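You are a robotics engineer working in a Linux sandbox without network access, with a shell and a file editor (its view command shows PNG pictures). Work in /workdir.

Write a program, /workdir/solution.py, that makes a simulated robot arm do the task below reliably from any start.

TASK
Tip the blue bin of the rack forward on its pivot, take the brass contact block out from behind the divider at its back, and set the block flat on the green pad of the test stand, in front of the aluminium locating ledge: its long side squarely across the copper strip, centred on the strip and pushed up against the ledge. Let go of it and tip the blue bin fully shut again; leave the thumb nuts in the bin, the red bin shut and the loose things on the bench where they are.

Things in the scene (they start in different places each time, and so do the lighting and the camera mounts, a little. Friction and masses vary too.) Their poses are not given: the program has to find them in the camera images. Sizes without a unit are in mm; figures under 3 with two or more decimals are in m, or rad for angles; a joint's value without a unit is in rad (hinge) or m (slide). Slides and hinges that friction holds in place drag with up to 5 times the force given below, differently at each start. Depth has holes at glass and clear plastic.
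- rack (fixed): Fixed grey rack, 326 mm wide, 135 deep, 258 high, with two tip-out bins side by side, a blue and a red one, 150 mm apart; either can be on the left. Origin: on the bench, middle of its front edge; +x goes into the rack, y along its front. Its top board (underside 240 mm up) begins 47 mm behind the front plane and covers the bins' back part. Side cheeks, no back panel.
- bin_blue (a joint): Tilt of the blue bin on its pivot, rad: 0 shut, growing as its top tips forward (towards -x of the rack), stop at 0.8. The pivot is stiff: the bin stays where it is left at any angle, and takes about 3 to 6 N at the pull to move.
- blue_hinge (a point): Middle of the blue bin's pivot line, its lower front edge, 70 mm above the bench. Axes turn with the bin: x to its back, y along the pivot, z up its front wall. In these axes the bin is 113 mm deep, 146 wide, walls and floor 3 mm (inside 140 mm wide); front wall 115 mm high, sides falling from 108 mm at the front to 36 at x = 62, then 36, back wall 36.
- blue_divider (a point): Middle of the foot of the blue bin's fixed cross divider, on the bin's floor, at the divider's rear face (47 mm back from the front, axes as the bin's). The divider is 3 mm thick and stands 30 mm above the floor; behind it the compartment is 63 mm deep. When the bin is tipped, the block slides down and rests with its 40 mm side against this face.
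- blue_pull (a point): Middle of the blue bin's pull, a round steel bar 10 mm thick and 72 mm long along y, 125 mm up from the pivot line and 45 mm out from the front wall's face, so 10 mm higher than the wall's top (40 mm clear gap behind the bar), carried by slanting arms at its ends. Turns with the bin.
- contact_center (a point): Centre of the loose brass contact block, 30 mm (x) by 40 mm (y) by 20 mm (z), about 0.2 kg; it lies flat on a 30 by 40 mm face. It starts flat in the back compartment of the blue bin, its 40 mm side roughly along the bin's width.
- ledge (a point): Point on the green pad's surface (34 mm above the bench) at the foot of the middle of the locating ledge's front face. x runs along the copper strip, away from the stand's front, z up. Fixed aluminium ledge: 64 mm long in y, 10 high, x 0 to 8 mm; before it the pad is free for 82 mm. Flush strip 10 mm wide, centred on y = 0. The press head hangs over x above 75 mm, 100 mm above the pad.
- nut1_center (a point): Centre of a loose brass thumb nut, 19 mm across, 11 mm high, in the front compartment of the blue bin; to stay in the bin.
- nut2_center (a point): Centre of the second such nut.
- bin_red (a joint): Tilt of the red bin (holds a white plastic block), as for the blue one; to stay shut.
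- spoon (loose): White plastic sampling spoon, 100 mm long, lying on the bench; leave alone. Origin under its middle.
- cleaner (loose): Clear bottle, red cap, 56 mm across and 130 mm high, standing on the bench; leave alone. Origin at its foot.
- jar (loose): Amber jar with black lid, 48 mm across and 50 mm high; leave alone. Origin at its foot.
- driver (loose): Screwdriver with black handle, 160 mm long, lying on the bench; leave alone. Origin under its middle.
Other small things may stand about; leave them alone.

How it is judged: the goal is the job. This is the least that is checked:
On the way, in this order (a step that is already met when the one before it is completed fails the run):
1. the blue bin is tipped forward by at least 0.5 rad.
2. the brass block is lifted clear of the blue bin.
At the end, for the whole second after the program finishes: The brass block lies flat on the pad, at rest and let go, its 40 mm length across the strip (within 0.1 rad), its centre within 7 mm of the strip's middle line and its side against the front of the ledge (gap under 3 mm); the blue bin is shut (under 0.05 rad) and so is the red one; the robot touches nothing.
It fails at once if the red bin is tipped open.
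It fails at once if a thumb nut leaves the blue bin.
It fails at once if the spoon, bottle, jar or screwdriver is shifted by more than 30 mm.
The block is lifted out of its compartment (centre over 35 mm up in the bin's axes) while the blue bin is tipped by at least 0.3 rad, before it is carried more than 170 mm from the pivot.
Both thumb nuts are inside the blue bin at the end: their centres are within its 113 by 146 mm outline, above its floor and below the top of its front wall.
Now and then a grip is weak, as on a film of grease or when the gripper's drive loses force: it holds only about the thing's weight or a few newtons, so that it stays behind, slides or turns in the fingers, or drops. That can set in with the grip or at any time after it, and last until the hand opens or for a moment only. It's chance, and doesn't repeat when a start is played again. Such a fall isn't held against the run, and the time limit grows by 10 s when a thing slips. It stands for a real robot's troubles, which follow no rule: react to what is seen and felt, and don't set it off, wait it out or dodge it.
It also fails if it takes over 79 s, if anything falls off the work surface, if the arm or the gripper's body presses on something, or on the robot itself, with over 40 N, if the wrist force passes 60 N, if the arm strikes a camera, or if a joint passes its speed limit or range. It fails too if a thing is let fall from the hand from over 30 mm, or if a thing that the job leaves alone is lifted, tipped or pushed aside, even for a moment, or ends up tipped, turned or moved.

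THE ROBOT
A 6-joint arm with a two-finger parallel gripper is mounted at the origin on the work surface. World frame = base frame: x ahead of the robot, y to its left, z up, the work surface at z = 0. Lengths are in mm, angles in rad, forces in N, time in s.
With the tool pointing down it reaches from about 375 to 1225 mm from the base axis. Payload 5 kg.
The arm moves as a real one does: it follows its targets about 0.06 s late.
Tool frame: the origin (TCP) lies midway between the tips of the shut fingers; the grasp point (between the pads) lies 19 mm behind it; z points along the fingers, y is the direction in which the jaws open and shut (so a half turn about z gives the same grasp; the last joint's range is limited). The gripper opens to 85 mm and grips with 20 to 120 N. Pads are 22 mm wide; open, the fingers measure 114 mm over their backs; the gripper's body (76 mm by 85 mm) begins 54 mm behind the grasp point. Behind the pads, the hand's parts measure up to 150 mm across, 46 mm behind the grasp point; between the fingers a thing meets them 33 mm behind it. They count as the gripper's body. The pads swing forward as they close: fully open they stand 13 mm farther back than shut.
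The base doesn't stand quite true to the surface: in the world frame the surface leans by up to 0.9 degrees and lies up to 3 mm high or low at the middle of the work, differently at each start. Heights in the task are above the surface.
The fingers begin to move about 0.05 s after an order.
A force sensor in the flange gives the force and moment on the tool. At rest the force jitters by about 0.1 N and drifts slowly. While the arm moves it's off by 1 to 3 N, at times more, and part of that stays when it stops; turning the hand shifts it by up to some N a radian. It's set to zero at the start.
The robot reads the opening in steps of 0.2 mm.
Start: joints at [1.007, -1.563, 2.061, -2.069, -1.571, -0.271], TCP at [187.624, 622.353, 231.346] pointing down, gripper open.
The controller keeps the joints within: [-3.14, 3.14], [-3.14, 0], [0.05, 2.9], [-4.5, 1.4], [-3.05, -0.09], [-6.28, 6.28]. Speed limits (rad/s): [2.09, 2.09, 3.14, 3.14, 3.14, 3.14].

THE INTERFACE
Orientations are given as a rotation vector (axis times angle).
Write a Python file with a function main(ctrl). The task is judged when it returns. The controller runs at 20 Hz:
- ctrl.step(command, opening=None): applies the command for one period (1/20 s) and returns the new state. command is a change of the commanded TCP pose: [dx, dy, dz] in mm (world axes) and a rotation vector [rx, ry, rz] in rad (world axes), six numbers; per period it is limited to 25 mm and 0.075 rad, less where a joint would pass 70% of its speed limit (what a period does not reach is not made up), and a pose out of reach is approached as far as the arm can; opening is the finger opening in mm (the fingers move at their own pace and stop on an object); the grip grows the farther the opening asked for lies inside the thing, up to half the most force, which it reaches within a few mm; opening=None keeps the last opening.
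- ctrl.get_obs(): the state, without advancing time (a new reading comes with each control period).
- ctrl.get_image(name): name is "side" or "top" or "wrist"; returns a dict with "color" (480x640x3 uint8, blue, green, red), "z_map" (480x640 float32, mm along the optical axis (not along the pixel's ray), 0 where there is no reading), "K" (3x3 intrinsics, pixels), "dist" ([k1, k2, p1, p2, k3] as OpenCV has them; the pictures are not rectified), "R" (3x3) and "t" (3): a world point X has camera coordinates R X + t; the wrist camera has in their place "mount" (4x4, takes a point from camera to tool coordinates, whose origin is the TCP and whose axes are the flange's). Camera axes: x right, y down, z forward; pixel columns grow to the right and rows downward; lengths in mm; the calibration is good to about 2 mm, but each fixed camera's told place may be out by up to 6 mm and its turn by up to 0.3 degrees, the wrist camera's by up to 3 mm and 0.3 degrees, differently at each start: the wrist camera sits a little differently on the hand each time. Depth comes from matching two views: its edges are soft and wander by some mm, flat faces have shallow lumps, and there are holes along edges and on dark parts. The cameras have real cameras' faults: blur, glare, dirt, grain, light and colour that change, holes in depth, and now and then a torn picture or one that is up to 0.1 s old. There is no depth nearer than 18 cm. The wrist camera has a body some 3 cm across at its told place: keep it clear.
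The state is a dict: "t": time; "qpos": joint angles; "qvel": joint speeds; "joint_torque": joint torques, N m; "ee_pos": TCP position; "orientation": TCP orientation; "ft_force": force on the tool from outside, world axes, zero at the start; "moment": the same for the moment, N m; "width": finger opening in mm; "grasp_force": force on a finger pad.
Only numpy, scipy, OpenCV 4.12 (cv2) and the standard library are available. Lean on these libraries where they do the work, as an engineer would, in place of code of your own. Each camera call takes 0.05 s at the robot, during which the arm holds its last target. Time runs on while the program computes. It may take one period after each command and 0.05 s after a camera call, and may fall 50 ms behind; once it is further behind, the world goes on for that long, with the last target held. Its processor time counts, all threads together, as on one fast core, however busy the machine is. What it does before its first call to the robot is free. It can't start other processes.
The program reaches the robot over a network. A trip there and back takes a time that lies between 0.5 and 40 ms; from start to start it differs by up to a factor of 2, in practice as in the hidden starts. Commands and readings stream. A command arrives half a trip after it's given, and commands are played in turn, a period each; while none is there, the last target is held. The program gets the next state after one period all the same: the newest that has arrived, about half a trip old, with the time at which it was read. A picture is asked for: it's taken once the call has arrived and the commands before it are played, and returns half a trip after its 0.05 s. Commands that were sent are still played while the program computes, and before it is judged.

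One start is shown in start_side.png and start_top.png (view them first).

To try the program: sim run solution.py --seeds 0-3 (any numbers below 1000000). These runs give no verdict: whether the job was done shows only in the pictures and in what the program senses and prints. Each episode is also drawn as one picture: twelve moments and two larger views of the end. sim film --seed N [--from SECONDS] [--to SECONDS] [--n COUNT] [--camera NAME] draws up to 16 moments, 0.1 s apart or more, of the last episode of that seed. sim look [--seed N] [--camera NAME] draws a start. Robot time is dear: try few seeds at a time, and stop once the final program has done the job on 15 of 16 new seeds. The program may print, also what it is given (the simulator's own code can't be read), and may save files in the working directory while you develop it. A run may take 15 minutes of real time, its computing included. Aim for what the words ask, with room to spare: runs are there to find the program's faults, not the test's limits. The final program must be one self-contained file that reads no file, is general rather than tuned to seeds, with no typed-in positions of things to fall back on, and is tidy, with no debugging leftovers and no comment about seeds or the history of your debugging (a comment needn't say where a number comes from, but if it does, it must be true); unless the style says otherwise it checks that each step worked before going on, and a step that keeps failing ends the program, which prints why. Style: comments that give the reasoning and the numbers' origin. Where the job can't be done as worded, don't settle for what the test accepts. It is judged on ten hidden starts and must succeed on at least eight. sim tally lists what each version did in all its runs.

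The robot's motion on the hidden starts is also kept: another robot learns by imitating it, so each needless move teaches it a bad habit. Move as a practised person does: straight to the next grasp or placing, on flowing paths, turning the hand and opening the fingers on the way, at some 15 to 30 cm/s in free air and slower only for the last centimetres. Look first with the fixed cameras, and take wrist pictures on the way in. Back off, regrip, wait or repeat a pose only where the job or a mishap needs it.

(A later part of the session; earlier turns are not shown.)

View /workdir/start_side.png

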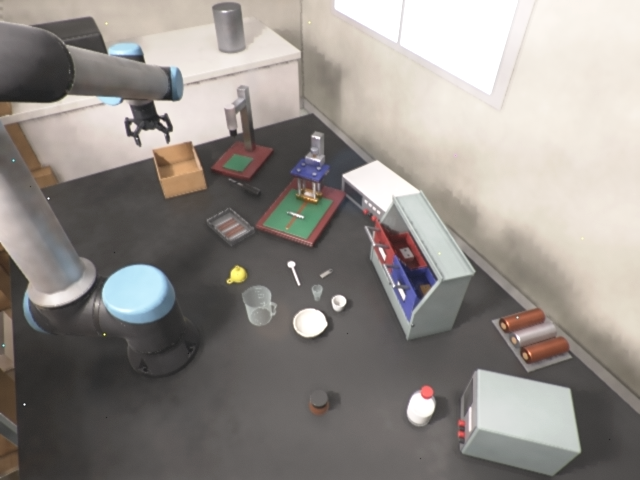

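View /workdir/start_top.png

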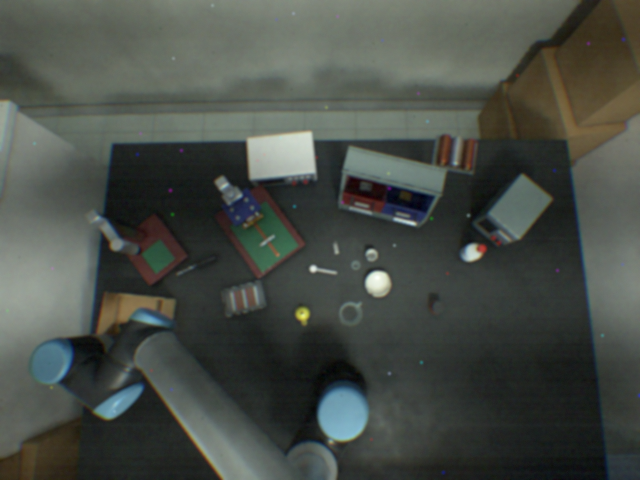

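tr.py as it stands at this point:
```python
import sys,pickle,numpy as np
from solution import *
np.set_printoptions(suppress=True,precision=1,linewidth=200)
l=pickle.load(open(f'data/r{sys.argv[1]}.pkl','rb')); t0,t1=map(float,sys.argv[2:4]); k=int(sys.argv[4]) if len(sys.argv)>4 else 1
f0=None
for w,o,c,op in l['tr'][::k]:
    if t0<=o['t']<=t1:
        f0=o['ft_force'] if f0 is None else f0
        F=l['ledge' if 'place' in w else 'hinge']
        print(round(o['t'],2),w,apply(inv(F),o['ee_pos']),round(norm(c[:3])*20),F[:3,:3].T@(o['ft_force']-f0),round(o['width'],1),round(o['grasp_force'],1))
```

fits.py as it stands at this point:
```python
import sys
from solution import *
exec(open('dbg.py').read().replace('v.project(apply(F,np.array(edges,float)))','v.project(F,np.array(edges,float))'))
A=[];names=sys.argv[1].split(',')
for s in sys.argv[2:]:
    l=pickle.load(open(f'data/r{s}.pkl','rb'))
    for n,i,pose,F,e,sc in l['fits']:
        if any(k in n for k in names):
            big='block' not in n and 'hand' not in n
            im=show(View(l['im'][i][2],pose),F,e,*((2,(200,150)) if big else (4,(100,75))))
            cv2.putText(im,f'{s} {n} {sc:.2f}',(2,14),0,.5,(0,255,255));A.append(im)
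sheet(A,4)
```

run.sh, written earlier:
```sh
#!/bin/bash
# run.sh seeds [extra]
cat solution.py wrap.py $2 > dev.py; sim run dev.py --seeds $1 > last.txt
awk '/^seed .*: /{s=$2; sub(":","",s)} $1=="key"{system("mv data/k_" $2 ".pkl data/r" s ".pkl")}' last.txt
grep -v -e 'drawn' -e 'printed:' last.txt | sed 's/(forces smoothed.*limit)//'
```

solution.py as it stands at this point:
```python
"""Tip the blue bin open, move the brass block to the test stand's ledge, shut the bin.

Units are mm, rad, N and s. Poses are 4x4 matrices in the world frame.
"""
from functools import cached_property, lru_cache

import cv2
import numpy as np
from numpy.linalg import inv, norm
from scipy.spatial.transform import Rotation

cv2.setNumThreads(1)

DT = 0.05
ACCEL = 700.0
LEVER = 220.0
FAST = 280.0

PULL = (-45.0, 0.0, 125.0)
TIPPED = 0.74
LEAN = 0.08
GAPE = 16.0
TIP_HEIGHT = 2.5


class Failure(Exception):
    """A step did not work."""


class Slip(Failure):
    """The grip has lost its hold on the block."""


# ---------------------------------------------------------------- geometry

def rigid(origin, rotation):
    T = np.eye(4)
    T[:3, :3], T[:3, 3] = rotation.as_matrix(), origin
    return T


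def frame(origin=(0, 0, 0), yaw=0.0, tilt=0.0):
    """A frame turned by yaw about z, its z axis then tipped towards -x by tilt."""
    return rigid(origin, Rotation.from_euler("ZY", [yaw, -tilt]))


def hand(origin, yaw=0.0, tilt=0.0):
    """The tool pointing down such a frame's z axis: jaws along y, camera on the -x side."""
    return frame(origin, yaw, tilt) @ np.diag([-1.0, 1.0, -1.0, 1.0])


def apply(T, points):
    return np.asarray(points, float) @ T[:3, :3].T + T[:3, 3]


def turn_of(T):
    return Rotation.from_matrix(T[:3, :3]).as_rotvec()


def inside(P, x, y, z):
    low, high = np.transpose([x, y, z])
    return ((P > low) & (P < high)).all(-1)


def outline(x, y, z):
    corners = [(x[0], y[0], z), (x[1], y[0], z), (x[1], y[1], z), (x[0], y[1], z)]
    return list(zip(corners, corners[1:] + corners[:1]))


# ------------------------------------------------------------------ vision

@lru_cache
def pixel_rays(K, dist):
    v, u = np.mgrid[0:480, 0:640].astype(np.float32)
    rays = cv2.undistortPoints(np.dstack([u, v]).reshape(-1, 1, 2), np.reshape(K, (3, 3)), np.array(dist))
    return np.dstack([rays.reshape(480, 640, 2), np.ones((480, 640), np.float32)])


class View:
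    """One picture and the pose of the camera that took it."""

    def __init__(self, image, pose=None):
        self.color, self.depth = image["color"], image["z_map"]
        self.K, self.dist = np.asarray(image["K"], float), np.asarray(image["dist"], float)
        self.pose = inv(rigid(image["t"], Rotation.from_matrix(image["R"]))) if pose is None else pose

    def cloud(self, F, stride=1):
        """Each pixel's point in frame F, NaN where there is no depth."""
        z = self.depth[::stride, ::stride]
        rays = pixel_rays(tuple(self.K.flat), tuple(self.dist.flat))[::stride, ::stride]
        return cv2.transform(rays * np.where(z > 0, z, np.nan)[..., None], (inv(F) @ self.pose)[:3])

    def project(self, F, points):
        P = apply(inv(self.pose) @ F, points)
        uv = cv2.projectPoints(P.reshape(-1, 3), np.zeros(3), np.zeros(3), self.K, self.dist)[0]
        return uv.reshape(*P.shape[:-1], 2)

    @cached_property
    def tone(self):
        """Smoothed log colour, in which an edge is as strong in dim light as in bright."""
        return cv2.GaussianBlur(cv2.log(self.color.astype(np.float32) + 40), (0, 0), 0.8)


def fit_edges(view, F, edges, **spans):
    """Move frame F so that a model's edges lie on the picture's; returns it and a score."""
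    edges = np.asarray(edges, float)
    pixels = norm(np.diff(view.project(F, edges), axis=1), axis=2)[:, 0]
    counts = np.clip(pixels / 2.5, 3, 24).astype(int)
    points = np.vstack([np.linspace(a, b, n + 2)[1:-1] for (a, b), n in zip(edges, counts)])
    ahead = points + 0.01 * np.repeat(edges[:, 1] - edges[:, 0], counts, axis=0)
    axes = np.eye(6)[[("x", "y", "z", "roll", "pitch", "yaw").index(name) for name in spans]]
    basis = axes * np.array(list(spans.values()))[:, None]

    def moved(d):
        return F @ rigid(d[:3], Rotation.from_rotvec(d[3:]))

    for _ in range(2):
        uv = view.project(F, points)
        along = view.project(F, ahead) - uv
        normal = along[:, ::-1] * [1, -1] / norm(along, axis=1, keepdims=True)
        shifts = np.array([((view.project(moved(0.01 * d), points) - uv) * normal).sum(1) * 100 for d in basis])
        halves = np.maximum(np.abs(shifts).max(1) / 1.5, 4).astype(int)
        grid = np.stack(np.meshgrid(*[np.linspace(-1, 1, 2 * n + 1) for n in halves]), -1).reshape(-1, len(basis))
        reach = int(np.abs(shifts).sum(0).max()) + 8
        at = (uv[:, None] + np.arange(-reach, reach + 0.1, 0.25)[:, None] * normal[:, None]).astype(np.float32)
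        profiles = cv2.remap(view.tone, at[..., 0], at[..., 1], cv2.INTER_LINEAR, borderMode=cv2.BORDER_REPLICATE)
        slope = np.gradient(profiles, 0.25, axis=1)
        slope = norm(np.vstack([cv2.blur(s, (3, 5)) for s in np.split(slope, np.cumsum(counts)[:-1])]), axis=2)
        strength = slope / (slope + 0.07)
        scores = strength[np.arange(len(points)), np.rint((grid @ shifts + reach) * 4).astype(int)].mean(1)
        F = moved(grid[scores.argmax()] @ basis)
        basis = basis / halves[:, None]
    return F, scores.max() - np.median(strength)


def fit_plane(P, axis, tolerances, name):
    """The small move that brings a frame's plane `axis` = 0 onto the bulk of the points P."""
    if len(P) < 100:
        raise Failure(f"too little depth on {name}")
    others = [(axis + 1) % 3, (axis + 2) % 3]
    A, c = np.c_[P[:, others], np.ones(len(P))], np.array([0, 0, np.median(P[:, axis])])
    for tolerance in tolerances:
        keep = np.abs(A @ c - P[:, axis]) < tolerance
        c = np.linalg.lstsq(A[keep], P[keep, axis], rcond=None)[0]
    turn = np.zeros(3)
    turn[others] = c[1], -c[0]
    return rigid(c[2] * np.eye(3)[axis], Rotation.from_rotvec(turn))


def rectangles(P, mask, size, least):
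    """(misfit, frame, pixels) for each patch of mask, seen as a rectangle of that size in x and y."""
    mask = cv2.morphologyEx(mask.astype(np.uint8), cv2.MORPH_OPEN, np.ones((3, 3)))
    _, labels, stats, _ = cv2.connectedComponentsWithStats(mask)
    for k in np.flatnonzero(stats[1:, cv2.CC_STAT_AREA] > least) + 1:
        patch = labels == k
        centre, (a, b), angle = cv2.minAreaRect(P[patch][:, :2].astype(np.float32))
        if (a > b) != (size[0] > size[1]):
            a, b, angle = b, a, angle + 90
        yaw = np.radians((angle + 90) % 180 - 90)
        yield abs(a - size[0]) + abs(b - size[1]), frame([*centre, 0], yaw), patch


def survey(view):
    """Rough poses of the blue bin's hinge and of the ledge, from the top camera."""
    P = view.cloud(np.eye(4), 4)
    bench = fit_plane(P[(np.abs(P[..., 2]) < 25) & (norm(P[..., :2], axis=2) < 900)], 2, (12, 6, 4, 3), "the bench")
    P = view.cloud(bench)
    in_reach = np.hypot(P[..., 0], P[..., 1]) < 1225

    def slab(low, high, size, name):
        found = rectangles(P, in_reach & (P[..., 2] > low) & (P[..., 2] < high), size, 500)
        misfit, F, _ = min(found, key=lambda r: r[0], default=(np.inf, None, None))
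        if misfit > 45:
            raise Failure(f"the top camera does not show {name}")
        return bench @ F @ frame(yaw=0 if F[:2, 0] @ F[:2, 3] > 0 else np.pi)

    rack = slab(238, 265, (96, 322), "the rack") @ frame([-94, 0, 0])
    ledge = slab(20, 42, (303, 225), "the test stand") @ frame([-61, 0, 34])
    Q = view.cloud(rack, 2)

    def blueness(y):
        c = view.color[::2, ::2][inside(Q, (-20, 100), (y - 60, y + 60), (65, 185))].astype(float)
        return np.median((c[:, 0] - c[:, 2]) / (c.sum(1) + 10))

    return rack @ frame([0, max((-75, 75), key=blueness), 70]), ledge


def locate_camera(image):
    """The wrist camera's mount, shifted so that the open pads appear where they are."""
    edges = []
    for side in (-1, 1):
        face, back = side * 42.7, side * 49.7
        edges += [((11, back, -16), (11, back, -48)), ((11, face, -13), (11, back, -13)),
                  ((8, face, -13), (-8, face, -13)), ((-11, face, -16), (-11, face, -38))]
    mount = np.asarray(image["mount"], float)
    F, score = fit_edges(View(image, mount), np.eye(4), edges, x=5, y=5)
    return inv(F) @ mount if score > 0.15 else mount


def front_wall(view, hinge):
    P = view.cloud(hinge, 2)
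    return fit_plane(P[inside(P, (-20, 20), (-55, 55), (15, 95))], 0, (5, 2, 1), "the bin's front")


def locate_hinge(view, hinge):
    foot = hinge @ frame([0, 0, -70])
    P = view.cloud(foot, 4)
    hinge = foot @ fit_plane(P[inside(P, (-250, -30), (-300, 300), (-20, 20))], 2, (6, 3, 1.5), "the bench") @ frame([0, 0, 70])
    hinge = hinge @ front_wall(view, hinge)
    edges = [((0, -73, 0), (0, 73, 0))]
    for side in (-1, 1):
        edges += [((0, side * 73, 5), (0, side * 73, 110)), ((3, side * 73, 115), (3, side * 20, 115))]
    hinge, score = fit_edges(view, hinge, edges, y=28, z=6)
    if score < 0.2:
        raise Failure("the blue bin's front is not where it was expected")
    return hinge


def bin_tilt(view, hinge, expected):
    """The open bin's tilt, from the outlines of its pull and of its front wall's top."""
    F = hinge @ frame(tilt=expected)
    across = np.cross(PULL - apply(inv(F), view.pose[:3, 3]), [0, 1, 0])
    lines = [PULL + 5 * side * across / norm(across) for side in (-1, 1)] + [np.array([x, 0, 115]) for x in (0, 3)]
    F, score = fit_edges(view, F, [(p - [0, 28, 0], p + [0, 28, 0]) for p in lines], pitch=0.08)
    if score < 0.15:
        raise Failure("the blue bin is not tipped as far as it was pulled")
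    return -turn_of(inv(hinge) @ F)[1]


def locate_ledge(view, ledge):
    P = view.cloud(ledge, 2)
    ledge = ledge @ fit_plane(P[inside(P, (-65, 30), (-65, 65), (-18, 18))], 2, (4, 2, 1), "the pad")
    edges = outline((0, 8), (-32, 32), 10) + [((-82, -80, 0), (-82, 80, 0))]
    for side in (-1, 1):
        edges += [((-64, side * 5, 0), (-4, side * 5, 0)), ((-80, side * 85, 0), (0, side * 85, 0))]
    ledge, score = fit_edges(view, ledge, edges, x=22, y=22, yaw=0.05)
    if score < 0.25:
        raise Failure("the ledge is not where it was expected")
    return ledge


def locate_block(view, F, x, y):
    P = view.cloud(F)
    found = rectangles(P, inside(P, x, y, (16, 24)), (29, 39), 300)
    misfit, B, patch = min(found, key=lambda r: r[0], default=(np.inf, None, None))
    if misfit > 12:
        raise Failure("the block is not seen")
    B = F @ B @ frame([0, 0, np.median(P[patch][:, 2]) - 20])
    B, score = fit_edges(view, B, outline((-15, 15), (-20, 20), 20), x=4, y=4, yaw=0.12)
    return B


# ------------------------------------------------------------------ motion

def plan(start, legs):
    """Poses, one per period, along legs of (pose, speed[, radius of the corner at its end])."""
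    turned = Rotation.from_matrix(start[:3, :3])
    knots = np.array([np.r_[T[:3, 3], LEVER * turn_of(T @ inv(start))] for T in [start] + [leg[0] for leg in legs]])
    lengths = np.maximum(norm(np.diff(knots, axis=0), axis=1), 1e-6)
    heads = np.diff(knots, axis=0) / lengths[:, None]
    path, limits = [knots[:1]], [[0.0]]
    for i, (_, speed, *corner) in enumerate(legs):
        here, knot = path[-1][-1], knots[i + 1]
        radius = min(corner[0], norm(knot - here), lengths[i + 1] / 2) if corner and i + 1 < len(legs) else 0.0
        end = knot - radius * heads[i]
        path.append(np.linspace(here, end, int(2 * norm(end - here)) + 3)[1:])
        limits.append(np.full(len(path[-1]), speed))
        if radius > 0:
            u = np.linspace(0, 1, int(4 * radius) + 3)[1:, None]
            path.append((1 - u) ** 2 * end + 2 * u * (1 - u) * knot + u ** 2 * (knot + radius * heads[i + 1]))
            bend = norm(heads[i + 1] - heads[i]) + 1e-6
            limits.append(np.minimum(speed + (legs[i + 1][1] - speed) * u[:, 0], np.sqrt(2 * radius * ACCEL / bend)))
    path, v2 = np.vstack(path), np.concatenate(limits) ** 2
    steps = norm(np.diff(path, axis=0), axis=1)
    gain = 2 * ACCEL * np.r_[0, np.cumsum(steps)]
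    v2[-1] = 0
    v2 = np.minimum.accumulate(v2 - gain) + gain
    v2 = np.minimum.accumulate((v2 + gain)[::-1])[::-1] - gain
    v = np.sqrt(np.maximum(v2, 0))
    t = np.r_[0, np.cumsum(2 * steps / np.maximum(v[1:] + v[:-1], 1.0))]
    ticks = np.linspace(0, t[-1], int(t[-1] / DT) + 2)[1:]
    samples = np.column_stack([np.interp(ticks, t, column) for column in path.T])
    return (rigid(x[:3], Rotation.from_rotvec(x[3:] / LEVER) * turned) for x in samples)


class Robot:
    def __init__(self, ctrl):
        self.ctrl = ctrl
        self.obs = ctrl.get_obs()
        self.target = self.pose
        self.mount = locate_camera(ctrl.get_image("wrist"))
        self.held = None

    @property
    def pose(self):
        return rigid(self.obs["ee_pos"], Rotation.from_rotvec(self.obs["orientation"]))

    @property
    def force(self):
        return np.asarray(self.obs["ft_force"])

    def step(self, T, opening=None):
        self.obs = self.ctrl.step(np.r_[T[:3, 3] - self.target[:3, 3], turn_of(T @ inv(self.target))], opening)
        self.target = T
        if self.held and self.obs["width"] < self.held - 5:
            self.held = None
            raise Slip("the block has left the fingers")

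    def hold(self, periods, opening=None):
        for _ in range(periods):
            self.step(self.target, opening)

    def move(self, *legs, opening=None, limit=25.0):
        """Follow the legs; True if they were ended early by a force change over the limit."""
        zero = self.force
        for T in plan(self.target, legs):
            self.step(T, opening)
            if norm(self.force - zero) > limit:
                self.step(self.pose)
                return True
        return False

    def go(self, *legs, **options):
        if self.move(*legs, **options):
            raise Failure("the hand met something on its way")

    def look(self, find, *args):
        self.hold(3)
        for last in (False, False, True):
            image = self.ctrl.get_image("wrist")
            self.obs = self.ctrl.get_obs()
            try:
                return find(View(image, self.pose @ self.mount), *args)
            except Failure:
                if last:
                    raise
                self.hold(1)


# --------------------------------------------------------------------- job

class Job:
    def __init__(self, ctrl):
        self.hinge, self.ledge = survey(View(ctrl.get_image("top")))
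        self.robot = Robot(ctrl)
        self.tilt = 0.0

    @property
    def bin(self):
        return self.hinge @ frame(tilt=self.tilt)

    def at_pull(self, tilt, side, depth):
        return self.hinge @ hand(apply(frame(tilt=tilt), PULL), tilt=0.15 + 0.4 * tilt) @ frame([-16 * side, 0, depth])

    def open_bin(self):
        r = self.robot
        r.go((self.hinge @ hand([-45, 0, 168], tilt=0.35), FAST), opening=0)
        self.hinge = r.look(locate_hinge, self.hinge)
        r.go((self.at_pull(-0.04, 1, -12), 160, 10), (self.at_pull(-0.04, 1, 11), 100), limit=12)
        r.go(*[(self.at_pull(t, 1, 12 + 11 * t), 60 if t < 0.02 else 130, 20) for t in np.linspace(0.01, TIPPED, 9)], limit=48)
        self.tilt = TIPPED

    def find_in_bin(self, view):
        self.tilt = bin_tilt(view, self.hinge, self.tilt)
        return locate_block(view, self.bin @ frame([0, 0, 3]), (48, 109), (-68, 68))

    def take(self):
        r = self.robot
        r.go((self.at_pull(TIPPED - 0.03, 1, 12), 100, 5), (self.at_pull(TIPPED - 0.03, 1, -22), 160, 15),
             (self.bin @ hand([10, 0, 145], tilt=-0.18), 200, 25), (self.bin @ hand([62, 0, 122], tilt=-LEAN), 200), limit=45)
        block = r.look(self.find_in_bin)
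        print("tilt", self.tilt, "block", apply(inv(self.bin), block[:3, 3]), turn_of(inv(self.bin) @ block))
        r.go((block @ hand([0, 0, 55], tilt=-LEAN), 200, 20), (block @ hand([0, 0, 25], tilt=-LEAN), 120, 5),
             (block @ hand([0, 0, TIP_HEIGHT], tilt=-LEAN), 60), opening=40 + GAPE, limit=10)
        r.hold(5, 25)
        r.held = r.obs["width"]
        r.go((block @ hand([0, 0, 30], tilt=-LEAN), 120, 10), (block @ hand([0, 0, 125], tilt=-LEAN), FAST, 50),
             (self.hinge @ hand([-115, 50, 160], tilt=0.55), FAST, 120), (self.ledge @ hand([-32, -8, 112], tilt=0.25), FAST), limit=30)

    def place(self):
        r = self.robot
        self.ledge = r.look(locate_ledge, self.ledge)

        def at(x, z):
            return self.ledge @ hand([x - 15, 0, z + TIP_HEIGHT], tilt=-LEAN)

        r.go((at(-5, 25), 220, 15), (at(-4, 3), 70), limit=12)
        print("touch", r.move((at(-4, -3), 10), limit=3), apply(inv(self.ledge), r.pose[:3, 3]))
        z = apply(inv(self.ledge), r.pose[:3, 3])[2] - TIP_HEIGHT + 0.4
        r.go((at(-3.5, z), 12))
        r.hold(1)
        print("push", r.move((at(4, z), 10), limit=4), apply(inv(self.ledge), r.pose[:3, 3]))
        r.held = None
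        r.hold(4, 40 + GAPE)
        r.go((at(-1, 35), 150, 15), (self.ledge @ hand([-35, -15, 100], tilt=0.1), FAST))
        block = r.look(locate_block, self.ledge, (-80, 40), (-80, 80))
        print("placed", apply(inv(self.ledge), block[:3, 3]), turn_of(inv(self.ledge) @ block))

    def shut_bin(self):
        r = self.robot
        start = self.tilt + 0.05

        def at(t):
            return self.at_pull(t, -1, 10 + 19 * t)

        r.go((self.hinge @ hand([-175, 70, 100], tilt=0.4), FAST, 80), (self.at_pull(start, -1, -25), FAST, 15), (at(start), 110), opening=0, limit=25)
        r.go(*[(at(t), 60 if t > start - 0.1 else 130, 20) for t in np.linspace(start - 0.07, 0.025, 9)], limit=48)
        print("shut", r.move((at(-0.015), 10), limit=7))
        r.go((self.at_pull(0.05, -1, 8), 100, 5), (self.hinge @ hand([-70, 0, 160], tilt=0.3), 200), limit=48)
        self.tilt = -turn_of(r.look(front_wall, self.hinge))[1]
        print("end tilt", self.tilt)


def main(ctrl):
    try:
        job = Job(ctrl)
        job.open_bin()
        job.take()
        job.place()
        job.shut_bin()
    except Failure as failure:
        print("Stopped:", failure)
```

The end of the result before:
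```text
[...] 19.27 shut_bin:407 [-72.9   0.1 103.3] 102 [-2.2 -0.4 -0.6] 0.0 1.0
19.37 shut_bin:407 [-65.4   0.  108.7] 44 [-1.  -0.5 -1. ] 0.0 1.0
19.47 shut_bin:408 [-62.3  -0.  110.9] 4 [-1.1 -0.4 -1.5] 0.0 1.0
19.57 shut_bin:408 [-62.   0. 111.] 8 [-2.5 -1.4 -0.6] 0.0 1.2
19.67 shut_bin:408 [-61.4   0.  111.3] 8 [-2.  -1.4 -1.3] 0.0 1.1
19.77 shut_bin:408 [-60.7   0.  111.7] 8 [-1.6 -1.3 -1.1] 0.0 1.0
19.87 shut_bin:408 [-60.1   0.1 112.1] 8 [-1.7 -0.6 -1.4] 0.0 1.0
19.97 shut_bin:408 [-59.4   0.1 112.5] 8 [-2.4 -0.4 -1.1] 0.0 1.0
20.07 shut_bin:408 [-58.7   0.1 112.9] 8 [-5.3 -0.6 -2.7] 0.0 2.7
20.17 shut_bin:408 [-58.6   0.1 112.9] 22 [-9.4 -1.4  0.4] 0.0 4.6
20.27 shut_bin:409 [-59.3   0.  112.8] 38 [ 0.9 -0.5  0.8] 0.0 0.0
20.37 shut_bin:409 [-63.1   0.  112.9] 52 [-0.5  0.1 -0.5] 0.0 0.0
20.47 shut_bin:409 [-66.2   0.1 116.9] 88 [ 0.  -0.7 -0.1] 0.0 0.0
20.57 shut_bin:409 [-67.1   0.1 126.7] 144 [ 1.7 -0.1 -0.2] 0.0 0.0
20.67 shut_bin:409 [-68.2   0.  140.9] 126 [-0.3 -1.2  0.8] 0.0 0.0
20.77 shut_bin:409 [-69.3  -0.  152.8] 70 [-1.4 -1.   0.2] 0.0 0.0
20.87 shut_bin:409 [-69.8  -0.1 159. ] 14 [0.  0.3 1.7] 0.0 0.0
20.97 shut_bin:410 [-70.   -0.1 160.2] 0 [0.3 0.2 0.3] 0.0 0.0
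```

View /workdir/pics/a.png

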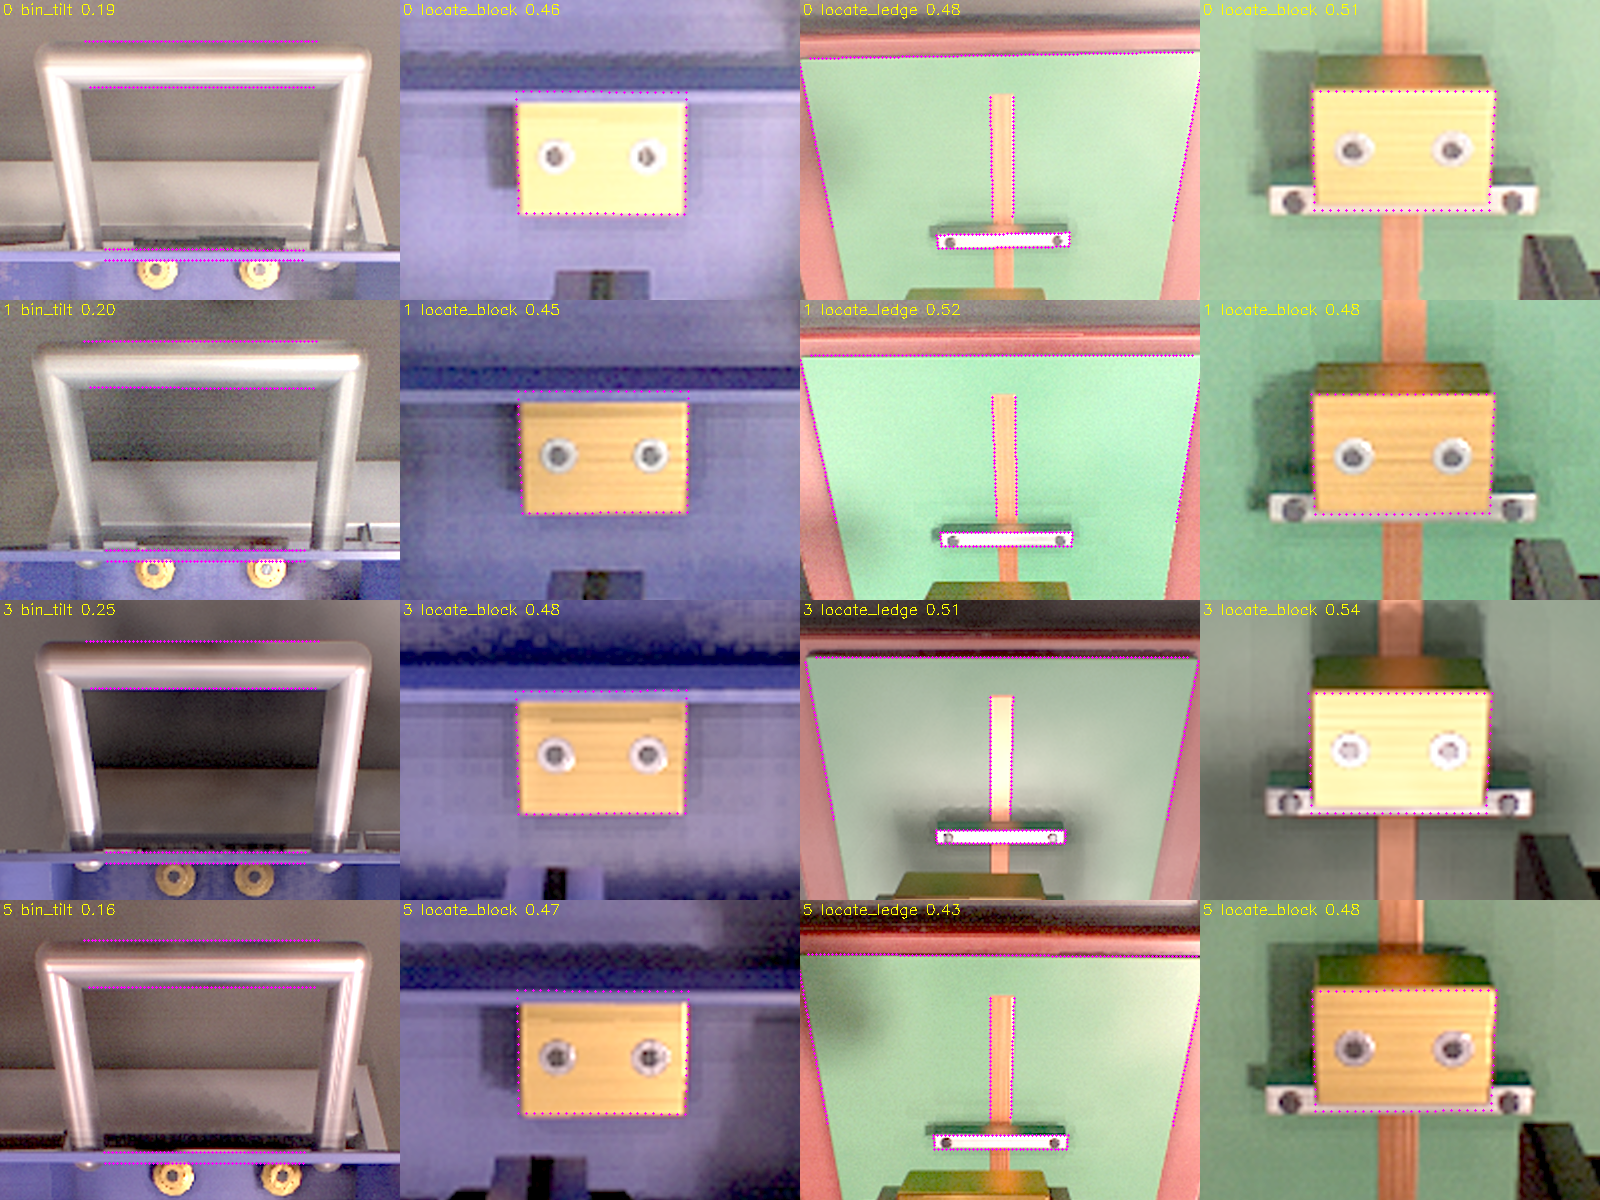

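```bash
cd /workdir; sed -i 's/at(-0.015), 10/at(-0.03), 10/' solution.py; ./run.sh 6-17
```

```text
seed 6: ran (21.08 s, 0.07 s of it while the program computed)
  peaks : {'wrist_N': 11.56, 'joint_speed': 0.39}
    tilt 0.7415384615384616 block [61.017  8.306  2.562] [-0.     0.    -0.048]
    touch True [-18.836  -0.089   2.883]
    push True [-15.207   0.106   3.016]
    placed [-16.139   0.189  -0.073] [-0.    -0.     0.037]
    shut True
    end tilt 0.0181160880096449
    key 144744 scores [('camera', 0.4), ('_hinge', 0.34), ('n_tilt', 0.21), ('_block', 0.4), ('_ledge', 0.48), ('_block', 0.43)]
seed 7: ran (13.97 s, 0.05 s of it while the program computed)
  peaks : {'wrist_N': 47.17, 'joint_speed': 0.44}
    tilt 0.736923076923077 block [60.774  0.203  2.569] [ 0.    -0.     0.005]
    Stopped: the hand met something on its way
    key 337305 scores [('camera', 0.55), ('_hinge', 0.45), ('n_tilt', 0.26), ('_block', 0.47), ('_ledge', 0.51)]
    weak [(11.72, 24.7), (11.77, 14.4)] (11.77, 14.4) 2
seed 8: ran (8.56 s, 0.05 s of it while the program computed)
  peaks : {'wrist_N': 11.69, 'joint_speed': 0.35}
    Stopped: the blue bin is not tipped as far as it was pulled
    key 10792 scores [('camera', 0.49), ('_hinge', 0.46), ('n_tilt', 0.15), ('n_tilt', 0.13), ('n_tilt', 0.14)]
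seed 9: ran (10.27 s)
  peaks : {'wrist_N': 7.67, 'joint_speed': 0.34}
    tilt 0.7415384615384616 block [61.477 11.937  2.363] [-0.    -0.     0.002]
    Stopped: the block has left the fingers
    key 445455 scores [('camera', 0.46), ('_hinge', 0.51), ('n_tilt', 0.19), ('_block', 0.52)]
    weak [(8.82, 24.9), (8.87, 5.5)] (8.87, 5.5) 2
seed 10: ran (22.02 s)
  peaks : {'wrist_N': 11.95, 'joint_speed': 0.39}
    tilt 0.7353846153846154 block [61.532  8.451  2.751] [ 0.    -0.     0.016]
    touch True [-18.814  -0.201   2.966]
    push True [-16.346   0.159   3.069]
    placed [-14.623  -0.433  -0.097] [ 0.    -0.     0.004]
    shut True
    end tilt 0.01242412872695892
    key 65686 scores [('camera', 0.59), ('_hinge', 0.48), ('n_tilt', 0.19), ('_block', 0.46), ('_ledge', 0.49), ('_block', 0.49)]
seed 11: ran (20.92 s, 0.1 s of it while the program computed)
  peaks : {'wrist_N': 14.93, 'joint_speed': 0.4}
    tilt 0.7338461538461538 block [61.3   -8.844  2.189] [-0.     0.    -0.006]
    touch True [-18.758  -0.088   2.45 ]
    push True [-15.303   0.106   2.534]
    placed [-15.446   0.586  -0.261] [0.    0.    0.004]
    shut True
    end tilt 0.00875530046796245
    key 498720 scores [('camera', 0.49), ('_hinge', 0.41), ('n_tilt', 0.19), ('_block', 0.46), ('_ledge', 0.49), ('_block', 0.47)]
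seed 12: ran (21.92 s, 0.05 s of it while the program computed)
  peaks : {'wrist_N': 13.82, 'joint_speed': 0.46}
    tilt 0.7400000000000001 block [60.646 -1.096  2.067] [-0.    -0.     0.015]
    touch True [-18.769  -0.196   2.996]
    push True [-14.776   0.101   3.158]
    placed [-13.864  -0.272  -0.018] [-0.    -0.    -0.005]
    shut True
    end tilt 0.009388379201105676
    key 230191 scores [('camera', 0.46), ('_hinge', 0.44), ('n_tilt', 0.23), ('_block', 0.42), ('_ledge', 0.51), ('_block', 0.5)]
seed 13: ran (14.12 s, 0.12 s of it while the program computed)
  peaks : {'wrist_N': 28.98, 'joint_speed': 0.41}
    tilt 0.7384615384615384 block [61.246  7.83   2.473] [-0.    -0.    -0.001]
    Stopped: the hand met something on its way
    key 422087 scores [('camera', 0.5), ('_hinge', 0.44), ('n_tilt', 0.28), ('_block', 0.46), ('_ledge', 0.44)]
    weak [(10.43, 25.3), (10.47, 21.2)] (10.47, 21.2) 2
seed 14: ran (8.76 s, 0.06 s of it while the program computed)
  peaks : {'wrist_N': 12.54, 'joint_speed': 0.35}
    Stopped: the blue bin is not tipped as far as it was pulled
    key 154983 scores [('camera', 0.43), ('_hinge', 0.38), ('n_tilt', 0.1), ('n_tilt', 0.12), ('n_tilt', 0.11)]
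seed 15: ran (20.63 s, 0.11 s of it while the program computed)
  peaks : {'wrist_N': 12.95, 'joint_speed': 0.37}
    tilt 0.736923076923077 block [ 61.879 -10.568   2.018] [0.    0.    0.006]
    touch True [-18.717  -0.113   2.978]
    push True [-14.032   0.082   3.042]
    placed [-14.186  -0.483  -0.048] [-0.     0.     0.003]
    shut True
    end tilt 0.011652061682533478
    key 415593 scores [('camera', 0.43), ('_hinge', 0.41), ('n_tilt', 0.22), ('_block', 0.4), ('_ledge', 0.51), ('_block', 0.51)]
seed 16: ran (22.17 s, 0.11 s of it while the program computed)
  peaks : {'wrist_N': 14.69, 'joint_speed': 0.42}
    tilt 0.7415384615384616 block [60.787 12.081  2.296] [ 0.     0.    -0.006]
    touch True [-18.833  -0.131   2.924]
    push True [-14.055   0.138   2.991]
    placed [-14.365   0.443  -0.023] [-0.     0.     0.004]
    shut True
    end tilt 0.012312208152366841
    key 543308 scores [('camera', 0.49), ('_hinge', 0.47), ('n_tilt', 0.22), ('_block', 0.47), ('_ledge', 0.47), ('_block', 0.46)]
seed 17: ran (8.76 s)
  peaks : {'wrist_N': 8.56, 'joint_speed': 0.34}
    Stopped: the blue bin is not tipped as far as it was pulled
    key 450012 scores [('camera', 0.45), ('_hinge', 0.53), ('n_tilt', 0.12), ('n_tilt', 0.12), ('n_tilt', 0.12)]
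12 run
```

```bash
cd /workdir; python3 tr.py 7 11.5 14; echo; python3 tr.py 9 8.3 10; echo; python3 tr.py 13 10.3 11; python3 tr.py 13 12.6 14;  cat > v.py <<'E'
import pickle,cv2,numpy as np
A=[]
for s in (7,13,12):
    l=pickle.load(open(f'data/r{s}.pkl','rb'))
    im=[i for i in l['im'] if 'place' in i[1]][0][2]['color'][200:400,220:420]
    A.append(cv2.resize((np.clip(im/np.percentile(im,98),0,1)**.6*255).astype(np.uint8),None,fx=3,fy=3,interpolation=2))
cv2.imwrite('pics/b.png',np.hstack(A))
E
python3 v.py; python3 fits.py tilt,block 8 14 17 6; sim film --seed 9 --from 8.5 --to 10.2 --n 12 --camera wrist
```

View /workdir/pics/b.png

View /workdir/pics/a.png

```text
11.62 place:387 [-35.3  -7.5 110. ] 13 [0. 0. 0.] 38.5 61.6
11.67 place:387 [-35.2  -7.3 109.2] 37 [-0.4  0.7  0.4] 38.5 61.6
11.72 place:387 [-34.9  -7.2 107.5] 62 [-1.1  0.6  1.3] 39.4 24.7
11.77 place:387 [-34.3  -6.9 104.6] 86 [-1.1  0.2  0.7] 39.6 14.4
11.82 place:387 [-33.6  -6.5 100.4] 111 [-1.   0.6  0.1] 38.0 66.6
11.87 place:387 [-32.6  -6.   95. ] 136 [-1.3  1.7  0.8] 38.0 66.7
11.92 place:387 [-31.3  -5.5  88.4] 158 [0.2 0.8 2. ] 38.0 66.7
11.97 place:387 [-29.9  -4.8  80.9] 161 [1.8 1.1 0.8] 38.0 66.7
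12.02 place:387 [-28.5  -4.1  73. ] 161 [0.2 1.8 0.3] 38.0 66.7
12.07 place:387 [-27.   -3.4  65.1] 161 [ 0.6  1.1 -0.3] 38.0 66.7
12.12 place:387 [-25.6  -2.7  57.2] 161 [1.2 1.7 1.5] 38.0 66.7
12.17 place:387 [-24.2  -2.   49.4] 148 [ 1.   1.6 -0.2] 38.0 66.6
12.22 place:387 [-22.8  -1.3  42.2] 123 [3.1 0.7 0.9] 38.0 66.6
12.27 place:387 [-21.7  -0.8  35.9] 117 [1.6 1.1 0.6] 38.0 66.6
12.32 place:387 [-20.6  -0.4  30.1] 123 [1.8 1.1 0.7] 38.0 66.7
12.37 place:387 [-19.9  -0.2  24.3] 99 [1.7 1.8 0.2] 38.0 66.7
12.42 place:387 [-19.6  -0.   19.3] 73 [ 1.5  0.8 -0.3] 38.0 66.6
12.47 place:387 [-19.5   0.1  15.3] 67 [0.2 1.3 0.5] 38.0 66.6
12.52 place:387 [-19.4   0.1  11.9] 67 [0.3 1.  0.5] 38.0 66.6
12.57 place:387 [-19.3   0.1   8.7] 49 [ 0.6  0.9 -0. ] 38.0 66.6
12.62 place:387 [-18.   -0.4   7.6] 17 [-7.2  4.  57.9] 38.2 73.1
12.67 place:387 [-16.8  -0.8   7.9] 48 [-2.7  3.8 34.1] 38.0 70.5

8.32 take:373 [39.7 11.9 47.6] 48 [0. 0. 0.] 56.0 0.0
8.37 take:373 [41.2 11.9 46. ] 17 [ 0.3  0.  -1. ] 56.0 0.0
8.42 take:375 [41.9 11.9 45.2] 0 [ 0.1  0.4 -1. ] 56.0 0.0
8.47 take:375 [42.1 11.9 45. ] 0 [ 0.   0.4 -0.6] 50.0 0.0
8.52 take:375 [42.1 11.9 45. ] 0 [-0.2  0.4 -0.2] 42.8 0.0
8.57 take:375 [42.1 11.9 45.2] 0 [-2.8  0.5  2.4] 38.7 63.3
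8.62 take:375 [42.1 11.9 45.2] 0 [-1.1  0.9  1. ] 38.7 63.2
8.67 take:377 [42.  11.9 45.3] 17 [ 2.1  0.4 -1.6] 38.7 62.8
8.72 take:377 [41.3 11.8 46. ] 51 [ 2.5  0.9 -1.4] 38.7 62.8
8.77 take:377 [39.7 11.8 47.8] 85 [ 2.8  0.7 -1.5] 38.7 62.8
8.82 take:377 [36.8 11.8 50.8] 114 [ 2.3  0.3 -2.1] 39.4 24.9
8.87 take:377 [33.1 11.9 54.7] 120 [ 1.8 -0.1 -2. ] 39.8 5.5
8.92 take:377 [28.9 11.9 59.3] 146 [ 1.   0.8 -0.8] 39.8 0.2
8.97 take:377 [23.9 11.9 64.7] 180 [ 0.4  0.6 -2.5] 32.9 0.0

10.32 take:377 [-136.8  141.2  131.3] 221 [0. 0. 0.] 38.5 62.1
10.38 take:377 [-139.2  151.5  128.1] 221 [ 2.   1.  -0.9] 38.9 49.7
10.43 take:377 [-141.6  161.8  124.9] 221 [ 2.5  0.4 -1.3] 39.4 25.3
10.47 take:377 [-144.1  172.1  121.7] 221 [2.4 1.6 1. ] 39.4 21.2
10.53 take:377 [-146.5  182.4  118.5] 221 [2.  0.2 0.2] 38.3 55.7
10.57 take:377 [-149.   192.7  115.3] 221 [3.  1.9 0.1] 38.2 67.1
10.62 take:377 [-151.4  203.   112.1] 221 [ 4.5  0.8 -0.2] 38.2 67.2
10.68 take:377 [-153.8  213.3  108.9] 221 [2.8 2.  0.4] 38.2 67.2
10.72 take:377 [-156.3  223.6  105.7] 221 [ 3.5  3.  -0.7] 38.2 67.2
10.78 take:377 [-158.7  233.9  102.5] 221 [ 3.9  2.6 -3.1] 38.2 67.2
10.82 take:377 [-161.2  244.2   99.3] 221 [ 4.   2.7 -1.3] 38.2 67.2
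10.88 take:377 [-163.6  254.5   96.1] 221 [4.  2.  0.1] 38.2 67.2
10.93 take:377 [-166.   264.8   92.9] 221 [3.3 2.3 1.2] 38.2 67.2
10.97 take:377 [-168.5  275.1   89.6] 221 [ 3.7  2.2 -1. ] 38.2 67.2
12.61 place:387 [-19.5   0.2  15.8] 67 [0. 0. 0.] 38.2 67.2
12.66 place:387 [-19.4   0.2  12.4] 67 [-0.4 -0.5  1.7] 38.2 67.2
12.71 place:387 [-19.3   0.2   9.2] 48 [ 0.1 -0.1  0.6] 38.2 67.2
12.76 place:387 [-19.3   0.2   6.7] 16 [-10.6   5.5  36.9] 38.2 71.7
12.81 place:387 [-18.4  -0.6   6.7] 25 [-3.5  3.8 30.6] 38.2 70.5
picture: /workdir/pics/part_0_9.png
```

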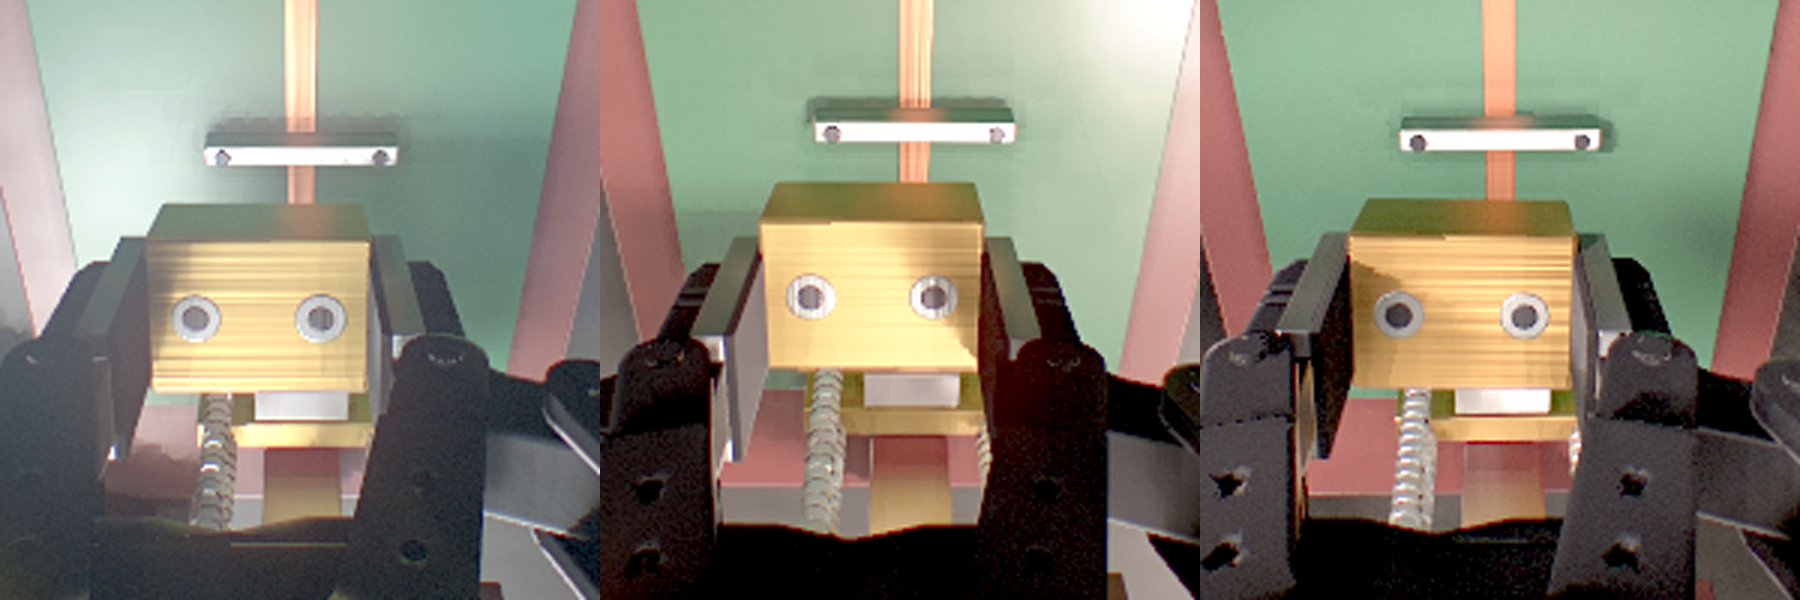

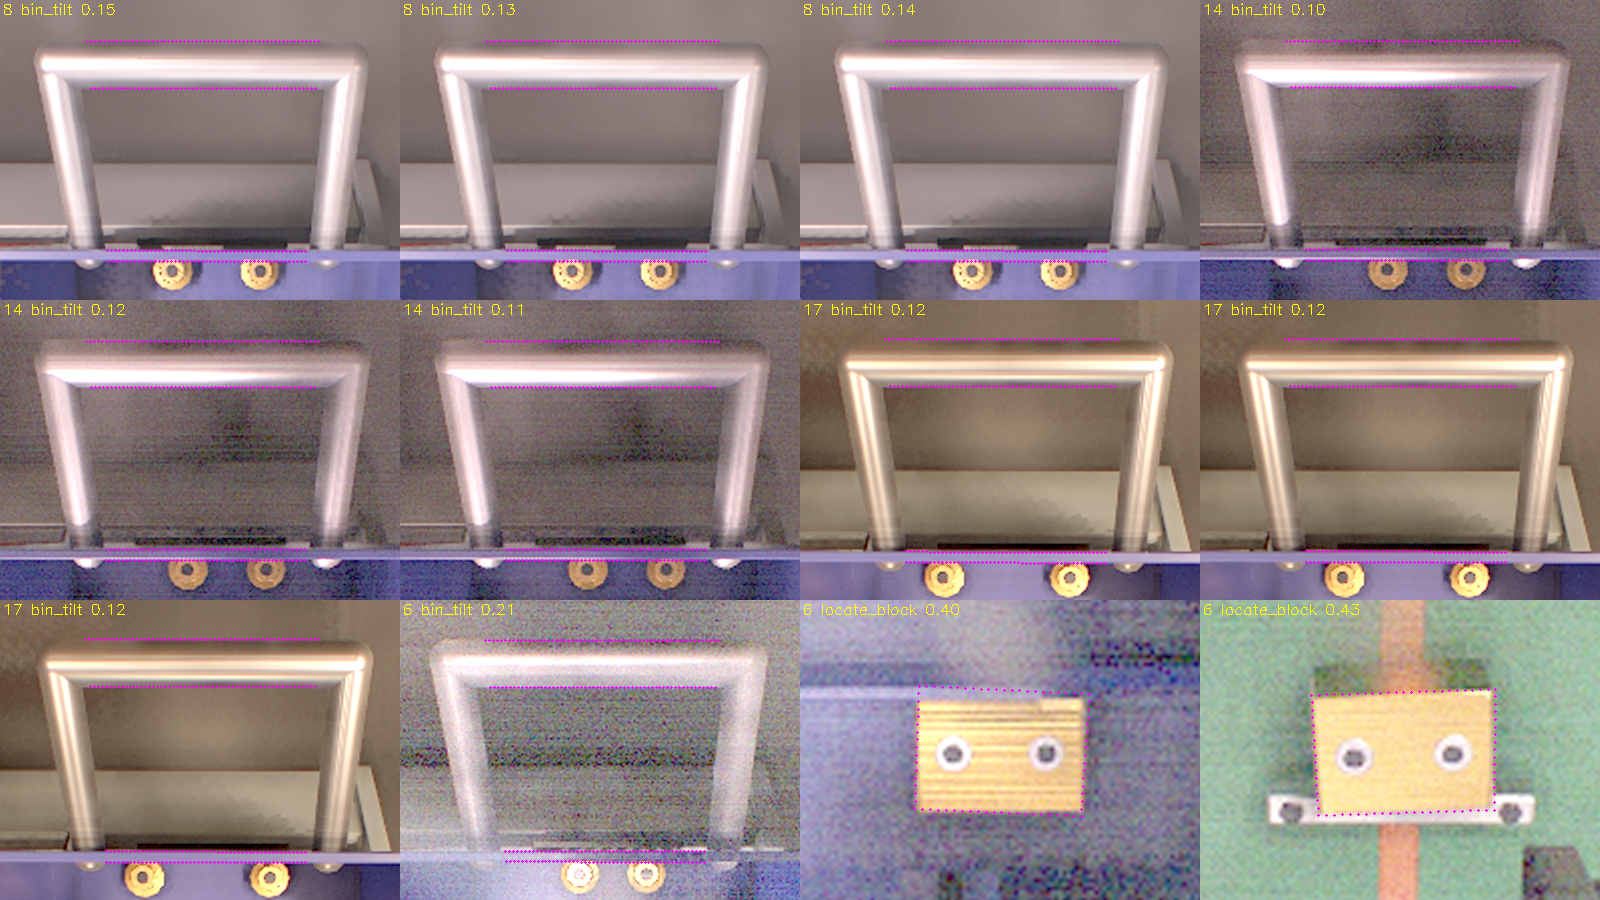

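View /workdir/pics/part_0_9.png

```bash
cd /workdir; cat > v.py <<'E'
import pickle,glob
from solution import *
for s in range(18):
    l=pickle.load(open(f'data/r{s}.pkl','rb')); out=[]
    for n,i,pose,F,e,sc in l['fits']:
        if 'block' in n:
            v=View(l['im'][i][2],pose);P=v.cloud(F); m=inside(P,(-11,11),(-17,17),(15,25))
            h=cv2.cvtColor(cv2.blur(v.color,(3,3)),cv2.COLOR_BGR2HSV)[m]
            r=[x for x in rectangles(P,inside(P,(-40,40),(-40,40),(17,23)),(30,40),300)]
            sz=[np.round(cv2.minAreaRect(P[x[2]][:,:2].astype(np.float32))[1]).tolist() for x in r]
            out.append((np.percentile(h,[20,50,80],axis=0).T.astype(int).tolist(),sz,round(float(P[m][:,2].std()),2)))
    print(s,out)
E
python3 v.py
```

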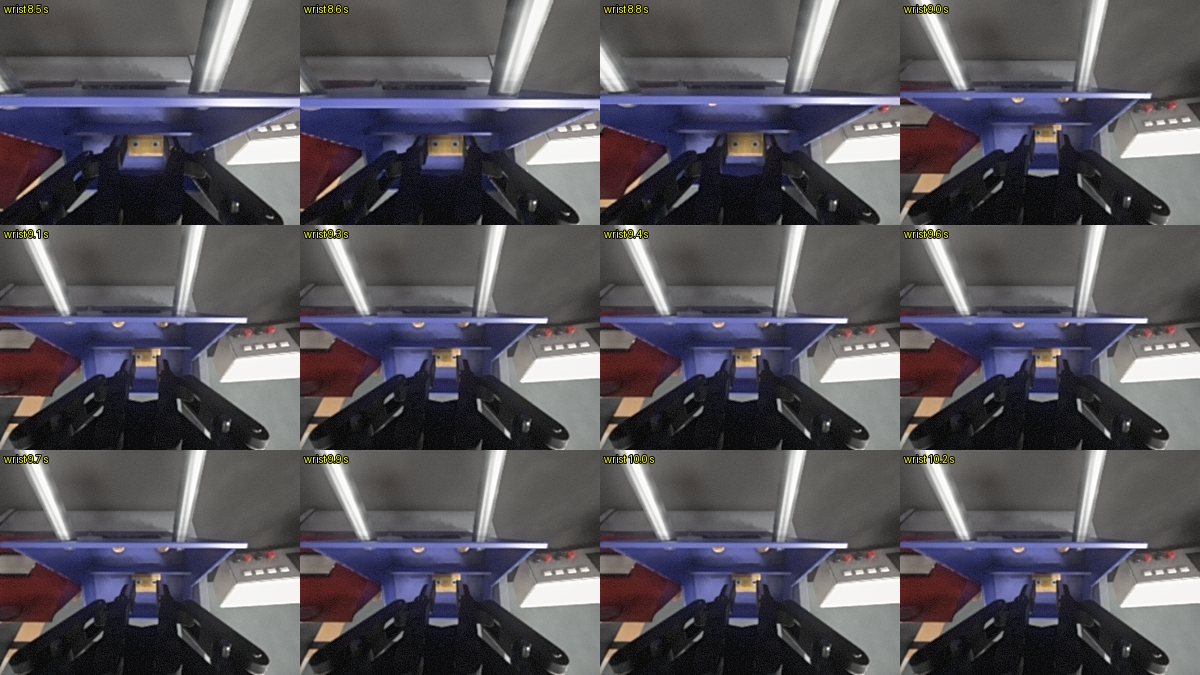

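```text
0 [([[26, 29, 29], [69, 99, 106], [255, 255, 255]], [[28.0, 40.0]], 0.66), ([[21, 23, 24], [101, 129, 137], [251, 255, 255]], [[39.0, 31.0]], 0.61)]
1 [([[15, 16, 16], [129, 162, 164], [126, 147, 158]], [[40.0, 27.0]], 0.69), ([[15, 16, 16], [129, 170, 172], [103, 108, 112]], [[39.0, 32.0]], 0.63)]
2 [([[15, 15, 16], [123, 148, 151], [197, 227, 230]], [[27.0, 39.0]], 0.65), ([[21, 23, 25], [78, 93, 98], [252, 255, 255]], [[32.0, 38.0]], 0.65)]
3 [([[14, 15, 15], [127, 164, 167], [135, 161, 169]], [[39.0, 29.0]], 0.71), ([[25, 27, 28], [79, 103, 108], [253, 255, 255]], [[31.0, 40.0]], 0.61)]
4 [([[17, 23, 29], [73, 118, 155], [222, 251, 255]], [[27.0, 39.0]], 0.69), ([[20, 22, 22], [113, 147, 149], [243, 251, 253]], [[31.0, 39.0]], 0.63)]
5 [([[14, 14, 15], [145, 174, 176], [165, 188, 204]], [[38.0, 28.0]], 0.72), ([[13, 14, 15], [149, 181, 183], [127, 142, 153]], [[33.0, 39.0]], 0.64)]
6 [([[16, 18, 20], [102, 131, 142], [205, 228, 237]], [[28.0, 38.0]], 0.68), ([[18, 19, 20], [99, 131, 136], [239, 245, 248]], [[31.0, 38.0]], 0.61)]
7 [([[20, 20, 20], [102, 137, 138], [143, 169, 186]], [[27.0, 38.0]], 0.67)]
8 []
9 [([[15, 15, 17], [109, 145, 148], [205, 226, 237]], [[28.0, 39.0]], 0.68)]
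10 [([[23, 26, 28], [88, 111, 125], [252, 255, 255]], [[27.0, 38.0]], 0.71), ([[20, 21, 22], [111, 141, 146], [244, 254, 255]], [[40.0, 32.0]], 0.62)]
11 [([[27, 29, 30], [63, 94, 106], [255, 255, 255]], [[27.0, 40.0]], 0.69), ([[19, 19, 20], [105, 149, 153], [234, 241, 244]], [[39.0, 32.0]], 0.62)]
12 [([[15, 15, 15], [127, 171, 173], [99, 113, 119]], [[39.0, 28.0]], 0.69), ([[15, 15, 15], [131, 159, 161], [181, 198, 217]], [[39.0, 31.0]], 0.64)]
13 [([[23, 27, 28], [81, 112, 118], [253, 255, 255]], [[39.0, 28.0]], 0.72)]
14 []
15 [([[14, 14, 15], [112, 152, 154], [155, 174, 179]], [[28.0, 39.0]], 0.69), ([[22, 26, 27], [62, 88, 94], [254, 255, 255]], [[39.0, 32.0]], 0.66)]
16 [([[19, 22, 25], [96, 119, 133], [240, 253, 255]], [[28.0, 38.0]], 0.68), ([[16, 16, 16], [121, 152, 154], [207, 220, 226]], [[31.0, 39.0]], 0.65)]
17 []
```

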